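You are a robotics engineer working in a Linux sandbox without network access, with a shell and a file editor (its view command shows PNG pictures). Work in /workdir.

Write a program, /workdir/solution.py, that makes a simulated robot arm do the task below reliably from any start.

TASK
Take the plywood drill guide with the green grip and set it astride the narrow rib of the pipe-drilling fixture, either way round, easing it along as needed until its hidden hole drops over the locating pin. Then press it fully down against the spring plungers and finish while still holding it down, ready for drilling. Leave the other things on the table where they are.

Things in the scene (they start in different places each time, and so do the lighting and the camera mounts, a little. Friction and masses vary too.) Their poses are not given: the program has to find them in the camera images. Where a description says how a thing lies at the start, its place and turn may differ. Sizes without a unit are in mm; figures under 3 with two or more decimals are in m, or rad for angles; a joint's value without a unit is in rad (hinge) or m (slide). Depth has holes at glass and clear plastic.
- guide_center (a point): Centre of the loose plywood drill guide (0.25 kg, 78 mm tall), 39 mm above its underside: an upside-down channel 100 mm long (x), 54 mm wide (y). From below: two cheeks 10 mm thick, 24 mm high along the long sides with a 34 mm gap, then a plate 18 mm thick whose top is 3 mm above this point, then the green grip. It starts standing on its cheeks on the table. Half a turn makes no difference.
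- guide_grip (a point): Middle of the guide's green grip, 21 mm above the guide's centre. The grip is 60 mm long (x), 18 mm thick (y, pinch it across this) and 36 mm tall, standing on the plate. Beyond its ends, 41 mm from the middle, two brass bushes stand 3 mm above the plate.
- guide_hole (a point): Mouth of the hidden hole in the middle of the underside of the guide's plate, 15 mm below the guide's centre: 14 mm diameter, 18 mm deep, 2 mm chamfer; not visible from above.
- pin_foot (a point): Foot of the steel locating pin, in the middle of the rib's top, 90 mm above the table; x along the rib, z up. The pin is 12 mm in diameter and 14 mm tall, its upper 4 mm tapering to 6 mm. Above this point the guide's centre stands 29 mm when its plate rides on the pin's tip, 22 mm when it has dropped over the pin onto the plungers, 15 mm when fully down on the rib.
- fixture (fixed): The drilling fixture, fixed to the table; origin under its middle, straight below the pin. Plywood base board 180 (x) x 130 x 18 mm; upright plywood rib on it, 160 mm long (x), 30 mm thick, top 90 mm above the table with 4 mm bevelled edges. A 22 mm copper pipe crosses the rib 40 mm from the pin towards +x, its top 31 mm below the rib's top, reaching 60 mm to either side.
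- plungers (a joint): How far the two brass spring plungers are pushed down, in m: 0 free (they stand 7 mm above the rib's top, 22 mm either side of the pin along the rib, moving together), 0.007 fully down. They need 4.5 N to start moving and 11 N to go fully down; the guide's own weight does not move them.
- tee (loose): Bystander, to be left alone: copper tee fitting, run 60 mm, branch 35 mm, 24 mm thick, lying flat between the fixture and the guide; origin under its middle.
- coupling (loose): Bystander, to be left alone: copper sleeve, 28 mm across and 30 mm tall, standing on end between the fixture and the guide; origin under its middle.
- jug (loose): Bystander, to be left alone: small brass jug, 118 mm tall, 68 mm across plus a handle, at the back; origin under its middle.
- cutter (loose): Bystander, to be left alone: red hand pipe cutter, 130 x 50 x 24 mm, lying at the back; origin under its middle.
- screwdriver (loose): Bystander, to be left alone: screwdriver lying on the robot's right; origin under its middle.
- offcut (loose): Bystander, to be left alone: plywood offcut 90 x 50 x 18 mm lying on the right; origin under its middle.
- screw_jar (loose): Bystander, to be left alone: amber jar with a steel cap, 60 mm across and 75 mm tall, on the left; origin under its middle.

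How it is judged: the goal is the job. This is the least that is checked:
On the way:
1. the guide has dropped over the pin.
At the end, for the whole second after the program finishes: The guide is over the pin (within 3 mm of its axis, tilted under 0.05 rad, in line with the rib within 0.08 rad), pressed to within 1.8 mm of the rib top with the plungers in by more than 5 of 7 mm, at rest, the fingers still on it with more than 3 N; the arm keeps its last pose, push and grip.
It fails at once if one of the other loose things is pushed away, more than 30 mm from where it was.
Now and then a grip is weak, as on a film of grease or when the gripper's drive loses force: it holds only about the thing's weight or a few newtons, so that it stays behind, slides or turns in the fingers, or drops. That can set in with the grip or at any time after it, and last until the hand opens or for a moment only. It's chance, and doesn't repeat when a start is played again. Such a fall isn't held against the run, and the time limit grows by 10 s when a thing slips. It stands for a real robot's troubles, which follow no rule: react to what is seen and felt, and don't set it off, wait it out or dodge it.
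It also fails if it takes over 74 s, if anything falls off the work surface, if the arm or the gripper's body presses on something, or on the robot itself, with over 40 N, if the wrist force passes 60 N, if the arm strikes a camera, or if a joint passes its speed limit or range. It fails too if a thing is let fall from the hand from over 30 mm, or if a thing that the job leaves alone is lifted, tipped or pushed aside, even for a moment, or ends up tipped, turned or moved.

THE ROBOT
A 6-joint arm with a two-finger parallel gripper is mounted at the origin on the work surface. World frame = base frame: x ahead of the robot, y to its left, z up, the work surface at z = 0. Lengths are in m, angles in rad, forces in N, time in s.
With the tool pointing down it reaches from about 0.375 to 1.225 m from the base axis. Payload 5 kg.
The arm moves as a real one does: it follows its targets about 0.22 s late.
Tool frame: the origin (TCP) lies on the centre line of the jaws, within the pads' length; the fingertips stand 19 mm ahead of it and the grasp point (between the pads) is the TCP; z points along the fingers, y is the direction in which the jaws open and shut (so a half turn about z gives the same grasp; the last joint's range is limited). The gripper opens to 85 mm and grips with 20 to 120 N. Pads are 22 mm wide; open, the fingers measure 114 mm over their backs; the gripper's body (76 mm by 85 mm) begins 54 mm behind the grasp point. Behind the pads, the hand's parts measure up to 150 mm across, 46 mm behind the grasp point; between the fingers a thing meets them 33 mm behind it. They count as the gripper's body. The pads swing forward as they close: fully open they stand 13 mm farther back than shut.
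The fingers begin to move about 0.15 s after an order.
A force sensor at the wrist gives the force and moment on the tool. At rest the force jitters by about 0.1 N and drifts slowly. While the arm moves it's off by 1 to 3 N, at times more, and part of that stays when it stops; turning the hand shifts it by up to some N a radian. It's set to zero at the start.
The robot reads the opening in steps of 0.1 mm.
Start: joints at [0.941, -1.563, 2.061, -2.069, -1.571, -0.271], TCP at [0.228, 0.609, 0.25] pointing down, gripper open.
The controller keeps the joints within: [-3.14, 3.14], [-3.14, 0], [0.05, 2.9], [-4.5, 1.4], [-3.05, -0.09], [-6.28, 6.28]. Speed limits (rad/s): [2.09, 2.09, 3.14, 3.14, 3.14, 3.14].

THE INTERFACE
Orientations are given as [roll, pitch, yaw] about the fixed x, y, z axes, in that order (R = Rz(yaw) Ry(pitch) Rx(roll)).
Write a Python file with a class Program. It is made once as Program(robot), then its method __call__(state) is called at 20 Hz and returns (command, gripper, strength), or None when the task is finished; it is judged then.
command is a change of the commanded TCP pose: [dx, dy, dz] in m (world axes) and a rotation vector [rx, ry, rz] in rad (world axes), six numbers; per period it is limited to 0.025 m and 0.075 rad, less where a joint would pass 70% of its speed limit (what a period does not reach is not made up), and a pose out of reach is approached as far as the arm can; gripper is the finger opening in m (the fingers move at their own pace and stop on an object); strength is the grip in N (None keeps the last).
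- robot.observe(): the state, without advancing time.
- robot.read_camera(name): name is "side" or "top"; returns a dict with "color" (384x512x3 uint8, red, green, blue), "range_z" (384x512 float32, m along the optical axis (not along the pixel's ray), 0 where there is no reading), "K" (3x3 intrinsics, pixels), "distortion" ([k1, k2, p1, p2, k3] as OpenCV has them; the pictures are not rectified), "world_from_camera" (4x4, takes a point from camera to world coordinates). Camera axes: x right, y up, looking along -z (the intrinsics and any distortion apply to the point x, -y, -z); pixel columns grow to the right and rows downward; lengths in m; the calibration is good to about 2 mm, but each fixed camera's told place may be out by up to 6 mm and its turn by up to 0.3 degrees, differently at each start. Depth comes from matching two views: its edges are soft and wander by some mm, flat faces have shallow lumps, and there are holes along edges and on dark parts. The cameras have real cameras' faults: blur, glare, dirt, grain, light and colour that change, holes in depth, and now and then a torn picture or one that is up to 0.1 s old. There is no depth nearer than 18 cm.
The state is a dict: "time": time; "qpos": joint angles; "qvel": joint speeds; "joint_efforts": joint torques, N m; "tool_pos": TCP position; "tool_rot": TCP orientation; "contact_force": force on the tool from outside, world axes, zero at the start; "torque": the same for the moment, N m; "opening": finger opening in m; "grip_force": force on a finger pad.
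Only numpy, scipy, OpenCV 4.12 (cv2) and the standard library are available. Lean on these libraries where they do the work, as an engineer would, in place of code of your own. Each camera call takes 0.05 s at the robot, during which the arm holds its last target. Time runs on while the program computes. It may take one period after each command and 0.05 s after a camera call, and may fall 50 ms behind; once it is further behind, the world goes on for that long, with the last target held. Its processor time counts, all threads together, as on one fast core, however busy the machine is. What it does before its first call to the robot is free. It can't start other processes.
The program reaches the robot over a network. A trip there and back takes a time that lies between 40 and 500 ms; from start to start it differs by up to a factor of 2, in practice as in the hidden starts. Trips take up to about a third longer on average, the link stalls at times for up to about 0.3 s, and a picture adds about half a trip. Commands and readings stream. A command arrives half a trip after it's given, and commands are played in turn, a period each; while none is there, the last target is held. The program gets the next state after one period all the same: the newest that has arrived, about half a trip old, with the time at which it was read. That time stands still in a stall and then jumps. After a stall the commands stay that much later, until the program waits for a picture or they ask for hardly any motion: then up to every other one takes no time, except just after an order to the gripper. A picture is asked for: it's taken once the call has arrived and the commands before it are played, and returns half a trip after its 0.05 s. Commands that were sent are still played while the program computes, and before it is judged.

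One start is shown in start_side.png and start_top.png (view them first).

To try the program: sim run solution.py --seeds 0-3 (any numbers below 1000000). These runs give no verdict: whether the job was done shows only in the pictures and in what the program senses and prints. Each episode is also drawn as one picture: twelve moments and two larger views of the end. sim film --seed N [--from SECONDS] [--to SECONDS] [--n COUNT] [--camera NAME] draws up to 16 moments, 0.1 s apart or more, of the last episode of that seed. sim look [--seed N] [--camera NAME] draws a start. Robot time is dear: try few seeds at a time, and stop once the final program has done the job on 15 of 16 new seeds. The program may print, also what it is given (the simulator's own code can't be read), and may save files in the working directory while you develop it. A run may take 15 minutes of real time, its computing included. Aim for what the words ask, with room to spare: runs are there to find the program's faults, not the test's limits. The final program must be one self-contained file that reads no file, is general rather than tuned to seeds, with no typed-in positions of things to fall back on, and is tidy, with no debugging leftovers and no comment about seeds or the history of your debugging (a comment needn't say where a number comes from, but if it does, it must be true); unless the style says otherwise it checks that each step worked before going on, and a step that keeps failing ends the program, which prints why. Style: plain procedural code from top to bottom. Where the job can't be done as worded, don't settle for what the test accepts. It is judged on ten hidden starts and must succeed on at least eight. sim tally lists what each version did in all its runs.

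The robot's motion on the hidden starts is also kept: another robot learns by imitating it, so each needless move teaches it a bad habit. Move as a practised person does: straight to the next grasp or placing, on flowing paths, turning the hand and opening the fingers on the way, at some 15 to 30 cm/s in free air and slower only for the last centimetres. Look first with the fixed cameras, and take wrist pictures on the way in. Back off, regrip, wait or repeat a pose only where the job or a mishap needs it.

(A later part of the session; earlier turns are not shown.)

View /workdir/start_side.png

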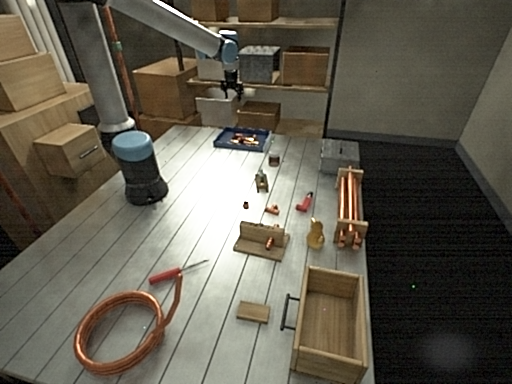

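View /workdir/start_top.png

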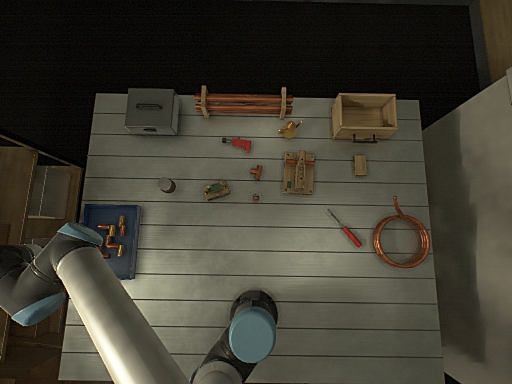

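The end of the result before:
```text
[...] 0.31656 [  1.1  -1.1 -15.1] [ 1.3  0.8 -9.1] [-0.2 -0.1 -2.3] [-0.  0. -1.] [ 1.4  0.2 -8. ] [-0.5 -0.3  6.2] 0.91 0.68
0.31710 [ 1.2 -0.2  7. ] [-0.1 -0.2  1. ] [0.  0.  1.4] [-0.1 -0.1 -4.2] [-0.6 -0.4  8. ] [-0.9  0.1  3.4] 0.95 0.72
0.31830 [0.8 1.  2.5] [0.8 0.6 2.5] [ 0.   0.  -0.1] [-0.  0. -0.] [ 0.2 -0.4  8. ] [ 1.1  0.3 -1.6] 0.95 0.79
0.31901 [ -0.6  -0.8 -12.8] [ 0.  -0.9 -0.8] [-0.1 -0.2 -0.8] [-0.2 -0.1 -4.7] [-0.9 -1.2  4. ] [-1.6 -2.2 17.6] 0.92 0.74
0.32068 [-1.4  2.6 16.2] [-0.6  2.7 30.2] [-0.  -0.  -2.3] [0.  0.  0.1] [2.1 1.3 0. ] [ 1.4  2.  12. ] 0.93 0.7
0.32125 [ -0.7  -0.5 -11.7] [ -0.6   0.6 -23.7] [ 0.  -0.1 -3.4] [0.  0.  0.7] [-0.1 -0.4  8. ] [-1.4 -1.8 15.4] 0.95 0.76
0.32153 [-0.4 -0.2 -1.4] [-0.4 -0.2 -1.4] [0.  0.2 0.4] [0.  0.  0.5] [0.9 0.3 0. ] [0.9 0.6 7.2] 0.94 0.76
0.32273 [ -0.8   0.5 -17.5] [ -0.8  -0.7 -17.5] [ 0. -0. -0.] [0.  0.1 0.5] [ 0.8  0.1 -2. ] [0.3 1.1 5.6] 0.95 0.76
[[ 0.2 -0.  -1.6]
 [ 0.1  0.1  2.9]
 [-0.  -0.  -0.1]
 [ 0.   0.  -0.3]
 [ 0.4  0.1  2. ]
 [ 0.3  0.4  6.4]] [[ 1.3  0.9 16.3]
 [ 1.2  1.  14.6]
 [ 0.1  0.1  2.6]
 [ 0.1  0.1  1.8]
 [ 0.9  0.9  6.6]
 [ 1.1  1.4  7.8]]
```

```bash
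cd /workdir; cat > solution.py <<'E'
"""Set the drill guide astride the fixture's rib, over the pin, and hold it down.

The top camera finds both parts. While the fingers close, a picture of the wrist's blue cap
shows how far that camera's told pose is out. The last centimetres are done by feel.
Poses of the hand are [x, y, z, yaw] with the tool pointing down.
"""
from types import SimpleNamespace

import cv2
import numpy as np
from scipy.optimize import least_squares
from scipy.spatial.transform import Rotation
from scipy.special import expit

# Shapes: boxes (x0, x1, y0, y1, z0, z1) from the bottom up, origin under the thing's middle.
GUIDE = np.array([[-50, 50, -27, 27, 0, 42], [-30, 30, -9, 9, 42, 78]]) / 1000
FIXTURE = np.array([[-90, 90, -65, 65, 0, 18], [-80, 80, -15, 15, 18, 89]]) / 1000
# The wrist's cap as measured in top pictures: two rims around the tool axis, each given as
# (radius, height above the TCP, rise along the direction in which the base joint points).
CAP_RIMS = ((0.0469, 0.2976, -0.0213), (0.0435, 0.3126, 0.0))
AREA = np.array([[0.25, -0.60], [0.95, 0.60]])  # corners of the part of the table searched
CELL = 0.005

# Heights of the TCP.
GRASP_Z = 0.0615             # guide on the table, fingertips just above its plate
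SEATED_Z = GRASP_Z + 0.066   # plate on the rib
ON_PIN_Z = SEATED_Z + 0.014  # plate on the pin's tip
ON_RIB_Z = SEATED_Z + 0.024  # cheeks level with the rib's top
CLEAR_Z = 0.175              # empty hand above everything
CARRY_Z = 0.210

PERIOD = 0.05
CRUISE, ACCELERATION, BRAKING, TURN_RATE = 0.28, 0.7, 0.3, 1.2
OPEN, LOOSE, SHUT = 0.060, 0.020, 0.0
GRIP_FORCE = 25.0
LEAD = 0.0012                # how far the target may sink below a possible hard stop


class Failure(Exception):
    """A step cannot be done; the message says why."""


# ---------------------------------------------------------------- seeing

def turn(yaw):
    return Rotation.from_euler("z", yaw).as_matrix()


def nearest_yaw(yaw, reference):
    """The yaw, or the same plus half turns, that lies nearest to the reference."""
    return reference + (yaw - reference + np.pi / 2) % np.pi - np.pi / 2


def project(shot, points):
    K, T = shot["K"], shot["world_from_camera"]
    q = (points - T[:3, 3]) @ T[:3, :3]
    return np.stack([K[0, 2] - K[0, 0] * q[..., 0] / q[..., 2],
                     K[1, 2] + K[1, 1] * q[..., 1] / q[..., 2]], -1)


def smoothed(shot):
    return cv2.GaussianBlur(shot["color"].astype(np.float32), (0, 0), 0.6)


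def height_map(shot):
    """Height above the table on a grid over AREA; -1 where nothing was read."""
    K, T = shot["K"], shot["world_from_camera"]
    v, u = np.nonzero(shot["range_z"])
    rays = np.c_[(u - K[0, 2]) / K[0, 0], (K[1, 2] - v) / K[1, 1], -np.ones(len(u))]
    points = rays * shot["range_z"][v, u, None] @ T[:3, :3].T + T[:3, 3]
    points = points[np.all((points[:, :2] > AREA[0]) & (points[:, :2] < AREA[1]), 1)]
    basis = np.c_[points[:, :2], np.ones(len(points))]
    z = points[:, 2].copy()
    for band in (0.025, 0.012, 0.009):
        table = np.abs(z) < band
        z -= basis @ np.linalg.lstsq(basis[table], z[table], rcond=None)[0]
    height = np.full(np.ceil((AREA[1] - AREA[0]) / CELL).astype(int) + 1, -1, np.float32)
    np.maximum.at(height, tuple(np.round((points[:, :2] - AREA[0]) / CELL).astype(int).T), z)
    return height


def match_heights(height, boxes):
    """Slide and turn a shape over the height map: best [x, y, 0, yaw] and its relative misfit."""
    seen = (height > -1).astype(np.float32)
    height = np.clip(height, 0, 0.15)
    rim = boxes[0, [1, 3]] + 0.018
    half = int(np.hypot(*rim) / CELL)
    grid = np.moveaxis(np.mgrid[-half:half + 1, -half:half + 1], 0, -1) * CELL
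    best, least = None, np.inf
    for yaw in np.radians(np.arange(0, 180, 10)):
        local = np.abs(grid @ turn(yaw)[:2, :2])
        window = np.all(local < rim, -1).astype(np.float32)
        model = np.max([box[5] * np.all(local < box[[1, 3]], -1) for box in boxes], 0)
        model = cv2.GaussianBlur(model.astype(np.float32), (0, 0), 1.0) * window
        found, shared, expected = (
            cv2.filter2D(image, -1, kernel, borderType=cv2.BORDER_CONSTANT)
            for image, kernel in ((height ** 2, window), (height, model), (seen, model ** 2)))
        misfit = (found - 2 * shared + expected) / np.maximum(expected, 1e-9)
        misfit[expected < 0.3 * (model ** 2).sum()] = np.inf
        if misfit.min() < least:
            cell = np.unravel_index(misfit.argmin(), misfit.shape)
            best, least = np.r_[AREA[0] + CELL * np.array(cell), 0, yaw], misfit.min()
    return best, least


def visible_faces(box, eye):
    """Corners of the faces of a box that are turned to the eye, anticlockwise as it sees them."""
    low, high = box[0::2], box[1::2]
    faces = []
    for axis in np.nonzero((eye < low) | (eye > high))[0]:
        upper = eye[axis] > high[axis]
        i, j = (axis + 1) % 3, (axis + 2) % 3
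        face = np.tile(high if upper else low, (4, 1))
        face[:, i] = low[i], high[i], high[i], low[i]
        face[:, j] = low[j], low[j], high[j], high[j]
        faces.append(face if upper else face[::-1])
    return np.array(faces)


def fit_colours(shot, boxes, pose):
    """Refine x, y and yaw until the shape, drawn with one tint per face, matches the picture.

    Tints leave out brightness, so shadows do not pull. Returns the pose and the share of the
    picture's variation that the drawing explains.
    """
    eye = (shot["world_from_camera"][:3, 3] - pose[:3]) @ turn(pose[3])
    layers = [visible_faces(box, eye) for box in boxes]

    def draw(faces, p):
        return project(shot, faces @ turn(p[2]).T + [p[0], p[1], pose[2]])

    start = pose[[0, 1, 3]]
    corners = np.round(draw(np.concatenate(layers), start)).astype(np.int32).reshape(-1, 2)
    region = cv2.fillConvexPoly(np.zeros(shot["range_z"].shape, np.uint8), cv2.convexHull(corners), 1)
    v, u = np.nonzero(cv2.dilate(region, np.ones((7, 7))))
    tint = np.log(smoothed(shot)[v, u] + 20)
    tint = tint - 0.95 * tint.mean(1, keepdims=True)

    def misfit(p):
        cover = np.ones((1, len(u)))
        for faces in layers:
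            uv = draw(faces, p)
            edges = np.roll(uv, -1, 1) - uv
            inward = edges[..., ::-1] * [1, -1] / np.linalg.norm(edges, axis=-1, keepdims=True)
            inside = expit((inward @ [u, v] - (inward * uv).sum(-1, keepdims=True)) / 0.45)
            layer = np.clip(inside[:, :2] + inside[:, 2:] - 1, 0, 1).prod(1)
            cover = np.r_[cover * np.clip(1 - layer.sum(0), 0, 1), layer]
        tints = np.linalg.solve(cover @ cover.T + 1e-3 * np.eye(len(cover)), cover @ tint)
        return (cover.T @ tints - tint).ravel()

    fit = least_squares(misfit, start, x_scale=[0.001, 0.001, 0.02], loss="soft_l1",
                        f_scale=0.025, ftol=1e-4, max_nfev=25)
    return np.insert(fit.x, 2, pose[2]), 1 - fit.fun.var() / (tint - tint.mean(0)).var()


def locate(shot, height, boxes):
    """Pose of a shape that stands on the table, or None if depth and colour do not agree on one."""
    rough, misfit = match_heights(height, boxes)
    if misfit > 0.3:
        return None
    pose, explained = fit_colours(shot, boxes, rough)
    return pose if explained > 0.5 and np.linalg.norm((pose - rough)[:2]) < 0.015 else None


def calibrate(shot, state):
    """The top camera's pose, corrected so that the wrist's cap is seen where the arm holds it.

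    Returns None if the cap's outline is not clear in the picture.
    """
    angles = np.linspace(0, 2 * np.pi, 90, endpoint=False)
    around = np.c_[np.cos(angles), np.sin(angles)]
    cap = np.concatenate([np.c_[radius * around, z + rise * around[:, 0]] for radius, z, rise in CAP_RIMS])
    cap = state["tool_pos"] + cap @ turn(state["qpos"][0]).T
    uv = project(shot, cap)
    outline = uv[(around @ uv.T).argmax(1)]
    image = smoothed(shot)
    image = 3 * image - 2 * image.mean(2, keepdims=True)

    def contrast(points):
        inner, outer = (cv2.remap(image, (points + step * around).astype(np.float32), None, cv2.INTER_CUBIC)
                        for step in (-0.7, 0.7))
        return np.linalg.norm(inner - outer, axis=-1)

    shifts = np.mgrid[-6:6.1:0.5, -6:6.1:0.5].reshape(2, -1).T
    shift = shifts[np.sqrt(contrast(outline + shifts[:, None])).mean(1).argmax()]
    steps = np.linspace(-1.5, 1.5, 31)
    edge = steps[contrast(outline + shift + steps[:, None, None] * around).argmax(0)]
    fine = least_squares(lambda s: around @ s[:2] + s[2] - edge, np.zeros(3), loss="cauchy", f_scale=0.4)
    if np.mean(np.abs(fine.fun) < 0.6) < 0.7:
        return None
    seen_at = uv.mean(0) + shift + fine.x[:2]

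    def camera(change):
        T = shot["world_from_camera"].copy()
        T[:3, 3] += 0.003 * change[:3]
        T[:3, :3] = Rotation.from_rotvec(0.0025 * change[3:]).as_matrix() @ T[:3, :3]
        return T

    def misfit(change):
        drawn_at = project(dict(shot, world_from_camera=camera(change)), cap).mean(0)
        return np.r_[(drawn_at - seen_at) / 0.1, change]

    return camera(least_squares(misfit, np.zeros(6)).x)


def survey(arm):
    """Look from above: the picture, the fixture's pose and the guide's."""
    for _ in range(4):
        shot = arm.robot.read_camera("top")
        height = height_map(shot)
        fixture, guide = locate(shot, height, FIXTURE), locate(shot, height, GUIDE)
        if fixture is not None and guide is not None:
            return shot, fixture, guide
    raise Failure("cannot see the fixture and the guide standing upright")


# ---------------------------------------------------------------- moving
# These are generators: each yield lets one control period pass with arm.target as the command.

def holding(arm):
    return 0.014 < arm.state["opening"] < 0.022


def plan(start, waypoints, yaw, end_speed):
    """Targets, a period apart, along straight legs with rounded corners.

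    Each waypoint but the last is (x, y, z, corner size).
    """
    stops = np.array([start[:3]] + [point[:3] for point in waypoints])
    line = [stops[0]]
    s = np.linspace(0, 1, 40)[:, None]
    for before, corner, after, point in zip(stops, stops[1:], stops[2:], waypoints):
        a, b = (corner + (end - corner) * min(0.48, point[3] / (np.linalg.norm(end - corner) + 1e-9))
                for end in (before, after))
        line.extend((1 - s) ** 2 * a + 2 * s * (1 - s) * corner + s ** 2 * b)
    line = np.array(line + [stops[-1]])
    run = np.r_[0, np.cumsum(np.linalg.norm(np.diff(line, axis=0), axis=1) + 1e-9)]
    way, step = np.linspace(0, run[-1], int(run[-1] / 0.002) + 5, retstep=True)
    path = np.stack([np.interp(way, run, column) for column in line.T], 1)
    across = np.r_[0, np.cumsum(np.linalg.norm(np.diff(path[:, :2], axis=0), axis=1) + 0.02 * step)]
    share = across / across[-1]
    path = np.c_[path, start[3] + (yaw - start[3]) * share ** 2 * (3 - 2 * share)]

    slope = np.gradient(path, step, axis=0)
    bend = np.linalg.norm(np.gradient(slope[:, :3], step, axis=0), axis=1)
    speed = np.min([np.full(len(way), CRUISE), TURN_RATE / (np.abs(slope[:, 3]) + 1e-9),
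                    np.sqrt(2 * ACCELERATION / (bend + 1e-9)),
                    np.sqrt(end_speed ** 2 + 2 * BRAKING * (way[-1] - way))], 0) ** 2
    speed[0] = 0
    gain = 2 * ACCELERATION * way
    speed = np.minimum.accumulate(speed - gain) + gain
    speed = np.sqrt(np.abs(np.minimum.accumulate((speed + gain)[::-1])[::-1] - gain))
    times = np.r_[0, np.cumsum(2 * step / (speed[1:] + speed[:-1]))]
    ticks = np.linspace(0, times[-1], int(np.ceil(times[-1] / PERIOD)) + 1)[1:]
    return np.stack([np.interp(ticks, times, column) for column in path.T], 1)


def travel(arm, waypoints, yaw, end_speed=0.01, carrying=False):
    """Follow a flowing path. Returns False, after braking, if the carried guide is lost."""
    for target in plan(arm.target, waypoints, yaw, end_speed):
        step = target - arm.target
        if carrying and not holding(arm):
            for share in (0.75, 0.5, 0.25):
                arm.target = arm.target + share * step * [1, 1, step[2] > 0, 1]
                yield
            return False
        arm.target = target
        yield
    return True


def wait(seconds):
    for _ in range(round(seconds / PERIOD)):
        yield


def close_fingers(arm):
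    """Wait for closing fingers to stop. Returns whether they hold the guide's grip."""
    for _ in range(40):
        if arm.state["opening"] < 0.014 or (holding(arm) and arm.state["grip_force"] > 0.6 * GRIP_FORCE):
            break
        yield
    return holding(arm)


def press_down(arm):
    """Lower the guide, giving way sideways, until something stops it.

    Readings come late, so the target is kept on a short lead wherever a hard stop may come.
    Returns the distance that the guide last travelled under load.
    """
    free_z = arm.state["tool_pos"][2]
    rest_z, rest_since = free_z, arm.state["time"]
    while holding(arm):
        position, now = arm.state["tool_pos"], arm.state["time"]
        z = position[2]
        force = arm.state["contact_force"] - arm.zero
        if z > ON_RIB_Z + 0.001 and np.linalg.norm(force) < 2.5:
            arm.zero = arm.zero + 0.2 * force
        sideways = np.linalg.norm(force[:2])

        if abs(z - rest_z) > 0.0002:
            rest_z, rest_since = z, now
        if now - rest_since > (0.5 if force[2] > 14 else 2.5):
            break

        target = arm.target.copy()
        if sideways > 2:
            relaxed = position[:2] + force[:2] * 0.0001
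            target[:2] += np.clip(0.4 * (relaxed - target[:2]), -0.0005, 0.0005)
        if z > ON_RIB_Z - 0.002:
            stop = ON_RIB_Z
        elif z > ON_PIN_Z - 0.002:
            stop = ON_PIN_Z
        else:
            stop = SEATED_Z
        if force[2] < 3:
            free_z = z
        elif force[2] > 13 or sideways > 4:
            stop = z
        else:
            stop = max(stop, free_z - 0.007)
        floor = min(z, stop) - LEAD
        target[2] += np.clip(0.5 * (floor - target[2]), -0.0007, 0.0007 if force[2] > 25 else 0)
        arm.target = target
        yield
    return free_z - arm.state["tool_pos"][2]


# ---------------------------------------------------------------- the job

def job(arm):
    shot, fixture, guide = survey(arm)
    arm.gap = OPEN
    yaw = nearest_yaw(guide[3], arm.target[3])
    yield from travel(arm, [(*guide[:2], CLEAR_Z, 0.07), (*guide[:2], GRASP_Z)], yaw)
    arm.gap = SHUT
    yield from wait(0.4)
    for _ in range(3):
        camera = calibrate(arm.robot.read_camera("top"), arm.robot.observe())
        if camera is not None:
            shot = dict(shot, world_from_camera=camera)
            fixture, guide = fit_colours(shot, FIXTURE, fixture)[0], fit_colours(shot, GUIDE, guide)[0]
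            break
    if not (yield from close_fingers(arm)):
        raise Failure("missed")
    off_centre = (arm.target[:2] - guide[:2]) @ turn(yaw)[:2, 0]
    yaw = nearest_yaw(fixture[3], yaw)
    place = fixture[:2] + off_centre * turn(yaw)[:2, 0]
    path = [(*arm.target[:2], CARRY_Z, 0.07), (*place, CARRY_Z, 0.035), (*place, ON_RIB_Z + 0.002)]
    if not (yield from travel(arm, path, yaw, 0.015, carrying=True)):
        raise Failure("lost")
    arm.zero = arm.state["contact_force"]
    loaded = yield from press_down(arm)
    print(loaded, arm.state["tool_pos"][2] - SEATED_Z, arm.state["contact_force"] - arm.zero,
          (arm.state["tool_pos"][:2] - place) @ turn(yaw)[:2, :2], off_centre)
    yield from wait(1)


class Program:
    def __init__(self, robot):
        state = robot.observe()
        self.arm = SimpleNamespace(robot=robot, state=state, gap=state["opening"], zero=np.zeros(3),
                                   target=np.r_[state["tool_pos"], state["tool_rot"][2]])
        self.steps = job(self.arm)

    def __call__(self, state):
        self.arm.state = state
        before = self.arm.target
        try:
            next(self.steps)
        except StopIteration:
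            return None
        except Failure as reason:
            print("Stopped:", reason)
            return None
        change = self.arm.target - before
        return np.r_[change[:3], 0, 0, change[3]], self.arm.gap, GRIP_FORCE
E
cat > wrap.txt <<'E'

import pickle as _p
_P=Program
class _R:
    def __init__(s,r): s.r=r;s.shots=[]
    def observe(s): return s.r.observe()
    def read_camera(s,n):
        c=s.r.read_camera(n);s.shots.append((n,c,s.r.observe()));return c
class Program(_P):
    def __init__(s,robot):
        np.set_printoptions(precision=4,suppress=True)
        s.rr=_R(robot);s.log=[];_P.__init__(s,s.rr)
    def __call__(s,st):
        out=_P.__call__(s,st);s.log.append((s.arm.target.copy(),st,s.arm.gap,s.arm.zero.copy()))
        if out is None:
            name=f"data/r_{s.rr.shots[0][1]['world_from_camera'][0,3]:.5f}.pkl"
            a=s.arm;print(name,'END height %.1f mm'%((st['tool_pos'][2]-SEATED_Z)*1e3),'F',(st['contact_force']-a.zero).round(1),'open %.1f grip %.0f'%(st['opening']*1e3,st['grip_force']),'shots',len(s.rr.shots))
            _p.dump((s.rr.shots,s.log),open(name,'wb'))
        return out
E
cat > lg.py <<'E'
import pickle,sys,numpy as np
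from solution import *
np.set_printoptions(precision=1,suppress=True,linewidth=200)
shots,log=pickle.load(open(f'data/r_{sys.argv[1]}.pkl','rb'));t0=float(sys.argv[2]);n=int(sys.argv[3]);t1=float(sys.argv[4]) if len(sys.argv)>4 else 99
e=log[-1][0];R=turn(e[3]);o=np.r_[e[:2],SEATED_Z]
for c,s,g,z in log[::n]:
    if t0<=s['time']<=t1: print('%.2f'%s['time'],'cmd',(c[:3]-o)@R*1e3,'pos',(s['tool_pos']-o)@R*1e3,'F',(s['contact_force']-z)@R,'T',s['torque']@R*10,'%.1f %.0f'%(s['opening']*1e3,s['grip_force']))
E
cat solution.py wrap.txt > dev.py; sim run dev.py --seeds 1-3
```

```text
seed 1: ran (13.97 s, 0.33 s of it while the program computed)
  peaks (forces smoothed over 0.04 s; joint_speed as a share of its limit): {'wrist_N': 31.17, 'joint_speed': 0.27}
  printed:
    0.0076417018040055296 5.031230073818116e-05 [-9.8681  4.7624 29.1447] [ 0.0001 -0.0031] -0.001923879500336676
    data/r_0.28472.pkl END height 0.0 mm F [-5.8  5.3 27.8] open 17.7 grip 31 shots 2
seed 2: ran (15.06 s, 0.27 s of it while the program computed)
  peaks (forces smoothed over 0.04 s; joint_speed as a share of its limit): {'wrist_N': 38.53, 'joint_speed': 0.4}
  printed:
    0.007510647869371889 -6.647985376528887e-05 [-6.4641  0.6363 25.8948] [-0.0001 -0.    ] -0.00621550646386387
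    data/r_0.29615.pkl END height -0.0 mm F [ 0.2  0.3 20.4] open 17.7 grip 30 shots 2
seed 3: ran (7.15 s, 0.28 s of it while the program computed)
  peaks (forces smoothed over 0.04 s; joint_speed as a share of its limit): {'wrist_N': 6.24, 'joint_speed': 0.25}
  printed:
    Stopped: lost
    data/r_0.30918.pkl END height 18.9 mm F [0.4 1.3 0. ] open 0.0 grip 0 shots 2
seed 1 drawn, picture: /workdir/pics/film_33_1.png
seed 2 drawn, picture: /workdir/pics/film_33_2.png
seed 3 drawn, picture: /workdir/pics/film_33_3.png
3 run
```

```bash
cd /workdir; python3 lg.py 0.28472 7.3 2; echo; python3 lg.py 0.29615 8.3 2; echo; python3 lg.py 0.30918 4.3 1
```

View /workdir/pics/film_33_3.png

```text
7.34 cmd [ 0.5  2.4 21.9] pos [ 0.4  2.5 22.9] F [0.2 0.4 0.1] T [ 0.1  0.3 -0.1] 17.7 27
7.41 cmd [ 0.5  2.4 21.7] pos [ 0.4  2.5 22.8] F [ 0.2 -0.   0.3] T [ 0.   0.3 -0.2] 17.7 27
7.51 cmd [ 0.5  2.4 21.5] pos [ 0.4  2.5 22.7] F [0.  0.1 0.4] T [ 0.   0.2 -0. ] 17.7 27
7.64 cmd [ 0.5  2.4 21.3] pos [ 0.4  2.5 22.3] F [0.1 0.2 0.2] T [-0.1  0.3 -0.1] 17.7 27
7.75 cmd [ 0.5  2.4 20.4] pos [ 0.4  2.5 21.9] F [ 0.1 -0.2  0.5] T [-0.1  0.3 -0.1] 17.7 27
7.85 cmd [ 0.5  2.4 19. ] pos [ 0.4  2.5 21.7] F [0.2 0.1 0.8] T [-1.1  0.2 -0.2] 17.7 27
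7.92 cmd [ 0.5  2.4 17.6] pos [ 0.5  2.4 21.5] F [ 0.1 -0.4  1.2] T [-1.8  0.1 -0.3] 17.7 27
8.03 cmd [ 0.5  2.4 16.2] pos [ 0.5  2.3 21.3] F [ 0.2 -0.7  2.1] T [-3.2  0.3 -0.5] 17.7 27
8.12 cmd [ 0.5  2.4 14.8] pos [ 0.6  2.2 20.9] F [ 0.1 -1.6  4.5] T [-6.7  0.6 -0.6] 17.7 28
8.24 cmd [ 0.6  1.8 13.6] pos [ 0.8  1.7 20. ] F [-0.7 -2.8 10.6] T [-12.9   2.3  -0.7] 17.7 29
8.35 cmd [ 0.7  1.3 13. ] pos [ 0.7  1.6 18.6] F [ 0.3 -6.7  2.5] T [-23.8  -0.5  -1.2] 17.7 27
8.43 cmd [ 0.7  1.  12.9] pos [ 0.7  1.6 17.6] F [ 0.4 -7.1  2.6] T [-24.1   0.1  -1.4] 17.7 27
8.53 cmd [ 0.7  1.  12.8] pos [ 0.7  1.5 16.2] F [ 0.2 -6.2  2.2] T [-22.2   0.2  -1.5] 17.7 28
8.63 cmd [ 0.7  1.  12.8] pos [ 0.7  1.4 14.8] F [ 0.2 -4.2  1.8] T [-15.9   0.1  -1.3] 17.7 27
8.74 cmd [ 0.7  1.  12.6] pos [ 0.7  1.3 13.7] F [ 0.3 -2.7  0.7] T [-9.1 -0.  -1.2] 17.7 27
8.85 cmd [ 0.7  1.  12.1] pos [ 0.7  1.1 13.1] F [ 0.4 -1.4  0.5] T [-4.9 -0.2 -0.8] 17.7 27
8.94 cmd [ 0.7  1.  11.8] pos [ 0.7  1.1 12.9] F [ 0.1 -0.7  0.6] T [-3.5 -0.1 -0.5] 17.7 27
9.04 cmd [ 0.7  1.  11.6] pos [ 0.7  1.  12.7] F [ 0.3 -0.6  0.4] T [-2.7  0.1 -0.6] 17.7 27
9.14 cmd [ 0.7  1.  11.5] pos [ 0.7  1.  12.5] F [ 0.5 -0.4  0.6] T [-2.5  0.2 -0.4] 17.7 27
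9.22 cmd [ 0.7  1.  11.2] pos [ 0.7  1.  12.3] F [ 0.7 -0.6  0.5] T [-2.5  0.2 -0.4] 17.7 27
9.33 cmd [ 0.7  1.  10.3] pos [ 0.7  1.  12. ] F [ 0.4 -0.5  0.6] T [-2.6  0.1 -0.3] 17.7 27
9.45 cmd [0.7 1.  8.9] pos [ 0.7  1.  11.7] F [ 0.2 -0.4  0.6] T [-2.5  0.3 -0.3] 17.7 27
9.55 cmd [0.7 1.  7.5] pos [ 0.7  1.  11.4] F [ 0.4 -0.4  0.8] T [-2.5  0.6 -0.3] 17.7 27
9.62 cmd [0.7 1.  6.1] pos [ 0.7  1.  11.3] F [-0.1 -0.6  1.5] T [-2.3  1.4 -0.1] 17.7 27
9.74 cmd [0.7 0.8 4.7] pos [ 0.7  0.8 10.6] F [-1.4 -2.   4.5] T [-6.9  6.2  0. ] 17.7 28
9.84 cmd [0.5 0.4 4. ] pos [0.7 0.5 9.7] F [-2.7 -5.2  1.7] T [-16.4   9.2  -0.1] 17.7 27
9.93 cmd [0.3 0.1 2.6] pos [0.6 0.5 8.6] F [-4.8 -5.8  2.3] T [-19.2  15.7  -0.1] 17.7 27
10.05 cmd [ 0.1 -0.1  1.9] pos [0.5 0.4 6.9] F [-6.1 -5.2  7.3] T [-17.   20.8  -0.5] 17.7 28
10.14 cmd [ 0.  -0.2  1.9] pos [0.5 0.2 6. ] F [-5.5 -4.4  7.7] T [-13.   17.8  -0.3] 17.7 28
10.24 cmd [ 0.1 -0.2  1.9] pos [0.5 0.  4.8] F [-3.7 -1.8  8.2] T [-5.8 12.6 -0.1] 17.7 28
10.32 cmd [ 0.1 -0.2  0.5] pos [ 0.4 -0.1  3.8] F [-1.7 -0.3  8.2] T [-0.2  6.7 -0.1] 17.7 28
10.44 cmd [ 0.1 -0.2 -0.2] pos [ 0.3 -0.2  2.8] F [0.5 1.7 8.8] T [ 4.9 -0.1  0. ] 17.7 28
10.51 cmd [ 0.3 -0.1 -0.4] pos [ 0.3 -0.2  2.5] F [1.3 1.6 8.4] T [ 5.  -1.8 -0.1] 17.7 28
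10.65 cmd [ 0.4 -0.1 -0.5] pos [ 0.3 -0.3  2. ] F [0.7 2.7 8.9] T [ 7.6 -0.6 -0.1] 17.7 28
10.75 cmd [ 0.4 -0.1 -0.5] pos [ 0.3 -0.3  1.2] F [0.6 3.1 9.4] T [ 8.6  0.  -0. ] 17.7 28
10.84 cmd [ 0.4 -0.  -0.6] pos [ 0.4 -0.3  0.5] F [-0.2  3.3 10.2] T [ 9.   1.8 -0. ] 17.7 29
10.94 cmd [ 0.3  0.  -0.9] pos [ 0.4 -0.3  0.2] F [-2.3  4.2 15.4] T [11.4  7.6  0.1] 17.7 29
11.04 cmd [ 0.3 -0.1 -1. ] pos [ 0.5 -0.5  0.2] F [-2.7  2.6 14.7] T [8.1 7.9 0.2] 17.7 29
11.15 cmd [ 0.2 -0.2 -1. ] pos [ 0.6 -0.5  0.1] F [-3.4  3.3 16.3] T [ 9.7 10.7  0.2] 17.7 29
11.23 cmd [ 0.2 -0.2 -1.1] pos [ 0.6 -0.6  0.1] F [-4.5  4.3 19.8] T [13.1 13.4  0.1] 17.7 30
11.35 cmd [ 0.1 -0.1 -1.1] pos [ 0.6 -0.7  0.1] F [-5.6  6.8 25.3] T [20.4 17.4  0.1] 17.7 31
11.44 cmd [ 0.   0.  -1.1] pos [ 0.6 -0.8  0.1] F [-7.   8.2 28.9] T [25.2 20.5  0.1] 17.7 31
11.55 cmd [ 0.   0.  -1.1] pos [ 0.6 -0.8  0. ] F [-7.1  9.5 30.7] T [28.5 21.4  0. ] 17.7 31
11.64 cmd [ 0.   0.  -1.1] pos [ 0.6 -0.8  0.1] F [-6.7  9.7 31.3] T [29.4 20.4 -0. ] 17.7 31
11.75 cmd [ 0.   0.  -1.1] pos [ 0.6 -0.8  0. ] F [-4.9  8.7 29.8] T [26.1 15.7  0.1] 17.7 31
11.84 cmd [ 0.   0.  -1.1] pos [ 0.6 -0.8  0. ] F [-3.9  7.7 28.7] T [24.  12.5  0.1] 17.7 31
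11.94 cmd [ 0.   0.  -1.1] pos [ 0.6 -0.8  0.1] F [-3.2  7.5 28. ] T [22.9 11.   0. ] 17.7 31
12.04 cmd [ 0.   0.  -1.1] pos [ 0.6 -0.8  0.1] F [-2.7  7.1 27.9] T [22.7 10.4  0. ] 17.7 31
12.13 cmd [ 0.   0.  -1.1] pos [ 0.6 -0.8  0. ] F [-3.   7.4 27.7] T [22.6 10.   0.1] 17.7 31
12.24 cmd [ 0.   0.  -1.1] pos [ 0.6 -0.8  0. ] F [-2.8  7.2 27.9] T [22.2 10.1  0.1] 17.7 31
12.33 cmd [ 0.   0.  -1.1] pos [ 0.6 -0.8  0. ] F [-2.9  7.2 27.8] T [22.3  9.9  0.3] 17.7 31
12.43 cmd [ 0.   0.  -1.1] pos [ 0.6 -0.8  0. ] F [-2.9  7.2 27.7] T [22.5 10.   0. ] 17.7 31

8.32 cmd [-1.2 -0.4 22.9] pos [-1.3 -0.2 32.8] F [-0.2 -0.1 -0.5] T [0.1 0.2 0.3] 17.7 27
8.43 cmd [-1.2 -0.4 22.8] pos [-1.1 -0.3 27.9] F [-0.6  0.3 -0.4] T [0.1 0.2 0.1] 17.7 27
8.53 cmd [-1.2 -0.4 22.8] pos [-1.1 -0.3 25.6] F [-0.2 -0.3  0.1] T [0.  0.4 0.3] 17.7 27
8.63 cmd [-1.2 -0.4 22.8] pos [-1.  -0.3 24. ] F [-0.1  0.3 -0.3] T [0.2 0.2 0.1] 17.7 27
8.73 cmd [-1.2 -0.4 22.3] pos [-1.1 -0.3 23.2] F [-0.3  0.1 -0.6] T [0.  0.2 0.2] 17.7 27
8.82 cmd [-1.2 -0.4 21.9] pos [-1.  -0.3 22.9] F [-0.1  0.3 -0.1] T [0.1 0.3 0.2] 17.7 27
8.93 cmd [-1.2 -0.4 21.6] pos [-1.1 -0.3 22.7] F [ 0.1  0.2 -0.1] T [-0.   0.2  0.3] 17.7 27
9.03 cmd [-1.2 -0.4 21.5] pos [-1.1 -0.3 22.6] F [ 0.3  0.2 -0.1] T [0.1 0.3 0.2] 17.7 27
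9.12 cmd [-1.2 -0.4 21.2] pos [-1.1 -0.3 22.3] F [-0.3  0.3 -0. ] T [0.1 0.2 0.2] 17.7 27
9.22 cmd [-1.2 -0.4 20.4] pos [-1.1 -0.3 21.9] F [-0.3  0.1 -0.6] T [0.1 0.4 0.1] 17.7 27
9.32 cmd [-1.2 -0.4 19. ] pos [-1.1 -0.3 21.6] F [-0.3  0.2 -0.1] T [0.3 0.2 0.3] 17.7 27
9.40 cmd [-1.2 -0.4 17.6] pos [-1.1 -0.3 21.5] F [0.1 0.  0.2] T [0.2 0.2 0.1] 17.7 27
9.51 cmd [-1.2 -0.4 16.2] pos [-1.1 -0.3 21.1] F [-0.   0.4  0.1] T [0.2 0.2 0.1] 17.7 27
9.62 cmd [-1.2 -0.4 14.8] pos [-1.1 -0.3 20.4] F [ 0.1  0.3 -0.1] T [0.2 0.3 0.3] 17.7 27
9.72 cmd [-1.2 -0.4 13.4] pos [-1.1 -0.3 19.3] F [-0.4  0.1  0.5] T [0.2 0.3 0.3] 17.7 27
9.83 cmd [-1.2 -0.4 13. ] pos [-1.1 -0.3 17.8] F [-0.1  0.2 -0.1] T [0.1 0.3 0.2] 17.7 27
9.93 cmd [-1.2 -0.4 12.8] pos [-1.  -0.3 16.7] F [-0.   0.5 -0.2] T [0.1 0.4 0.2] 17.7 27
10.03 cmd [-1.2 -0.4 12.8] pos [-1.1 -0.3 15.6] F [ 0.5 -0.1  0.5] T [0.1 0.3 0.3] 17.7 27
10.10 cmd [-1.2 -0.4 12.8] pos [-1.1 -0.3 14.8] F [ 0.   0.2 -0.3] T [0.1 0.3 0.2] 17.7 27
10.22 cmd [-1.2 -0.4 12.6] pos [-1.  -0.3 13.5] F [-0.   0.3 -0.2] T [0.2 0.3 0.2] 17.7 27
10.33 cmd [-1.2 -0.4 12. ] pos [-1.1 -0.3 13. ] F [ 0.1  0.1 -0.1] T [0.1 0.3 0.4] 17.7 27
10.43 cmd [-1.2 -0.4 11.7] pos [-1.1 -0.3 12.8] F [0.1 0.1 0.2] T [0.2 0.3 0.3] 17.7 27
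10.52 cmd [-1.2 -0.4 11.6] pos [-1.1 -0.3 12.7] F [-0.   0.1 -0.2] T [0.3 0.2 0.2] 17.7 27
10.62 cmd [-1.2 -0.4 11.4] pos [-1.1 -0.3 12.5] F [ 0.   0.2 -0. ] T [0.2 0.3 0.3] 17.7 27
10.73 cmd [-1.2 -0.4 11.1] pos [-1.1 -0.3 12.1] F [ 0.2 -0.  -0. ] T [0.1 0.2 0.3] 17.7 27
10.83 cmd [-1.2 -0.4  9.7] pos [-1.1 -0.3 11.8] F [0.1 0.3 0. ] T [0.2 0.2 0.1] 17.7 27
10.93 cmd [-1.2 -0.4  8.3] pos [-1.1 -0.3 11.5] F [-0.1  0.3  0.2] T [0.1 0.3 0.2] 17.7 27
11.03 cmd [-1.2 -0.4  6.9] pos [-1.1 -0.3 11.3] F [-0.1  0.3  0. ] T [0.2 0.4 0.1] 17.7 27
11.13 cmd [-1.2 -0.4  5.5] pos [-1.1 -0.3 10.8] F [0.1 0.1 0.1] T [0.  0.2 0.3] 17.7 27
11.23 cmd [-1.2 -0.4  4.1] pos [-1.1 -0.3  9.8] F [0.3 0.2 0.1] T [0.1 0.3 0.3] 17.7 27
11.32 cmd [-1.2 -0.4  2.7] pos [-1.1 -0.3  8.8] F [0.4 0.1 0.3] T [0.1 0.3 0.2] 17.7 27
11.42 cmd [-1.2 -0.4  1.3] pos [-1.1 -0.3  7.4] F [-0.2 -0.2  0.2] T [0.  0.3 0.4] 17.7 27
11.53 cmd [-1.2 -0.4 -0.1] pos [-1.2 -0.4  6.1] F [1.6 0.3 4.6] T [ 0.8 -4.5  0.4] 17.7 28
11.63 cmd [-1.2 -0.4 -0.6] pos [-1.3 -0.4  4.7] F [2.3 0.3 5.9] T [ 1.1 -5.9  0.3] 17.7 28
11.73 cmd [-1.1 -0.3 -0.7] pos [-1.3 -0.4  3.3] F [2.6 0.4 7.5] T [ 1.6 -7.8  0.1] 17.7 28
11.82 cmd [-1.1 -0.3 -0.7] pos [-1.3 -0.4  2.2] F [2.6 0.8 8.9] T [ 1.7 -8.7  0.1] 17.7 28
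11.92 cmd [-1.  -0.3 -0.8] pos [-1.3 -0.4  1. ] F [3.4 0.5 9.8] T [ 2.  -9.9  0.3] 17.7 28
12.03 cmd [-1.  -0.3 -0.9] pos [-1.4 -0.4  0.1] F [ 4.   0.9 11.9] T [  2.  -12.2   0.2] 17.7 29
12.11 cmd [-0.5 -0.2 -1.1] pos [-1.4 -0.4  0. ] F [12.6  3.1 25.6] T [  9.2 -34.9   0.1] 17.7 31
12.23 cmd [-0.1 -0.1 -1.2] pos [-1.4 -0.4 -0. ] F [16.2  4.6 31.8] T [ 13.  -45.6  -0.2] 17.7 31
12.33 cmd [ 0.2  0.  -1.2] pos [-1.4 -0.4 -0. ] F [17.9  5.1 34.5] T [ 14.7 -50.5   0. ] 17.7 32
12.43 cmd [ 0.3  0.1 -1.2] pos [-1.4 -0.4 -0. ] F [17.7  4.9 36.3] T [ 14.9 -50.   -0.1] 17.7 32
12.53 cmd [ 0.   0.  -1.2] pos [-1.4 -0.4 -0. ] F [10.6  3.5 30.4] T [  9.5 -31.7  -0.2] 17.7 31
12.63 cmd [ 0.   0.  -1.2] pos [-1.3 -0.4 -0. ] F [ 1.1  0.8 20.7] T [ 1.5 -6.4  0.3] 17.7 30
12.72 cmd [ 0.   0.  -1.2] pos [-1.2 -0.3 -0. ] F [-2.5 -0.6 17.9] T [-1.8  2.9  0.1] 17.7 30
12.83 cmd [ 0.   0.  -1.2] pos [-1.2 -0.3 -0. ] F [-2.8 -1.2 17.4] T [-3.4  5.   0.1] 17.7 29
12.93 cmd [ 0.   0.  -1.2] pos [-1.2 -0.3 -0. ] F [-1.6 -0.6 18.5] T [-2.8  1.3 -0. ] 17.7 30
13.03 cmd [ 0.   0.  -1.2] pos [-1.2 -0.3 -0.1] F [-0.8 -0.7 19.6] T [-2.  -1.6  0.3] 17.7 30
13.13 cmd [ 0.   0.  -1.2] pos [-1.3 -0.3 -0. ] F [-0.1 -0.6 20.3] T [-1.9 -2.7  0.2] 17.7 30
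13.22 cmd [ 0.   0.  -1.2] pos [-1.2 -0.3 -0.1] F [-0.  -0.6 20.4] T [-1.7 -3.1  0.2] 17.7 30
13.33 cmd [ 0.   0.  -1.2] pos [-1.2 -0.3 -0.1] F [ 0.1 -0.4 20.5] T [-1.5 -3.2  0.2] 17.7 30
13.41 cmd [ 0.   0.  -1.2] pos [-1.3 -0.3 -0. ] F [-0.  -0.6 20.3] T [-1.5 -3.3  0.2] 17.7 30
13.53 cmd [ 0.   0.  -1.2] pos [-1.2 -0.3 -0.1] F [ 0.1 -0.6 20.2] T [-1.5 -3.3  0.2] 17.7 30

4.68 cmd [ 63.5 -10.4 -64.7] pos [ 63.5 -10.5 -65.8] F [-0.4  3.   5.9] T [7.2 1.4 0.1] 17.7 29
4.73 cmd [ 63.5 -10.4 -62.5] pos [ 63.5 -10.5 -65.8] F [-0.3  1.5  2.6] T [2.1 0.7 0.3] 17.7 29
4.78 cmd [ 63.5 -10.4 -58.2] pos [ 63.5 -10.5 -65.9] F [-0.2  1.3  2.4] T [1.6 0.4 0.2] 17.7 29
4.83 cmd [ 63.5 -10.4 -52.1] pos [ 63.5 -10.5 -65.9] F [-0.1  1.3  2.6] T [1.7 0.3 0.1] 17.7 29
4.87 cmd [ 63.5 -10.4 -44.2] pos [ 63.5 -10.5 -65.9] F [-0.   1.4  2.6] T [1.7 0.4 0.2] 17.7 29
4.92 cmd [ 63.5 -10.4 -34.6] pos [ 63.5 -10.5 -65.9] F [-0.1  0.8  1.7] T [0.2 0.1 0. ] 17.7 25
4.97 cmd [ 63.5 -10.4 -23.3] pos [ 63.5 -10.5 -65.9] F [0.  0.8 1.8] T [0.2 0.  0.2] 17.8 22
5.03 cmd [ 63.5 -10.4 -10.2] pos [ 63.5 -10.4 -65.8] F [ 0.   0.1 -2.3] T [-0.9 -0.3 -0. ] 17.8 22
5.05 cmd [ 63.5 -10.4   3.7] pos [ 63.5 -10.3 -65.6] F [-0.1  0.2 -2.4] T [-0.7 -0.2 -0.1] 17.8 22
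5.10 cmd [ 63.4 -10.3  17.7] pos [ 63.5 -10.2 -64.8] F [-0.4  0.  -2.3] T [-1.1 -0.3 -0. ] 17.8 21
5.15 cmd [ 62.  -10.1  31.6] pos [ 63.5 -10.2 -63.1] F [ 0.2 -0.1 -2.4] T [-1.1 -0.2  0.1] 17.8 20
5.22 cmd [58.5 -9.5 45.1] pos [ 63.5 -10.1 -59. ] F [-0.9  0.  -2.4] T [-1.3 -0.2 -0. ] 17.7 17
5.26 cmd [52.4 -8.6 57.3] pos [ 63.5 -10.2 -55.1] F [-0.7 -1.2 -2.1] T [-1.1 -0.1 -0.1] 17.7 15
5.31 cmd [44.1 -7.2 67.1] pos [ 63.5 -10.2 -49. ] F [-0.4 -0.6 -3.1] T [ 0.1  0.  -0. ] 17.7 13
5.38 cmd [33.2 -5.4 74.5] pos [ 63.5 -10.3 -38.4] F [ 0.3 -0.3 -2.4] T [1.  0.3 0.1] 17.3 21
5.42 cmd [20.3 -3.3 79.4] pos [ 63.5 -10.4 -28.5] F [ 0.4  0.6 -0.6] T [ 0.1 -0.   0.1] 14.8 0
5.47 cmd [10.2 -1.7 81.3] pos [ 63.5 -10.6 -19.2] F [ 0.7  0.9 -1.9] T [0.  0.2 0.1] 8.1 0
5.53 cmd [ 3.4 -0.6 82.5] pos [ 63.3 -10.9  -4.9] F [ 0.5  0.8 -1. ] T [-0.  -0.4  0.1] 0.5 0
5.57 cmd [ 0.   0.  83.1] pos [ 62.8 -11.    5.8] F [ 0.9 -1.3 -0. ] T [-0.1 -0.8  0. ] 0.0 0
5.62 cmd [ 0.   0.  83.1] pos [ 61.3 -10.9  18.9] F [ 1.4 -0.1  0. ] T [-0.3 -1.2  0.1] 0.0 0
```

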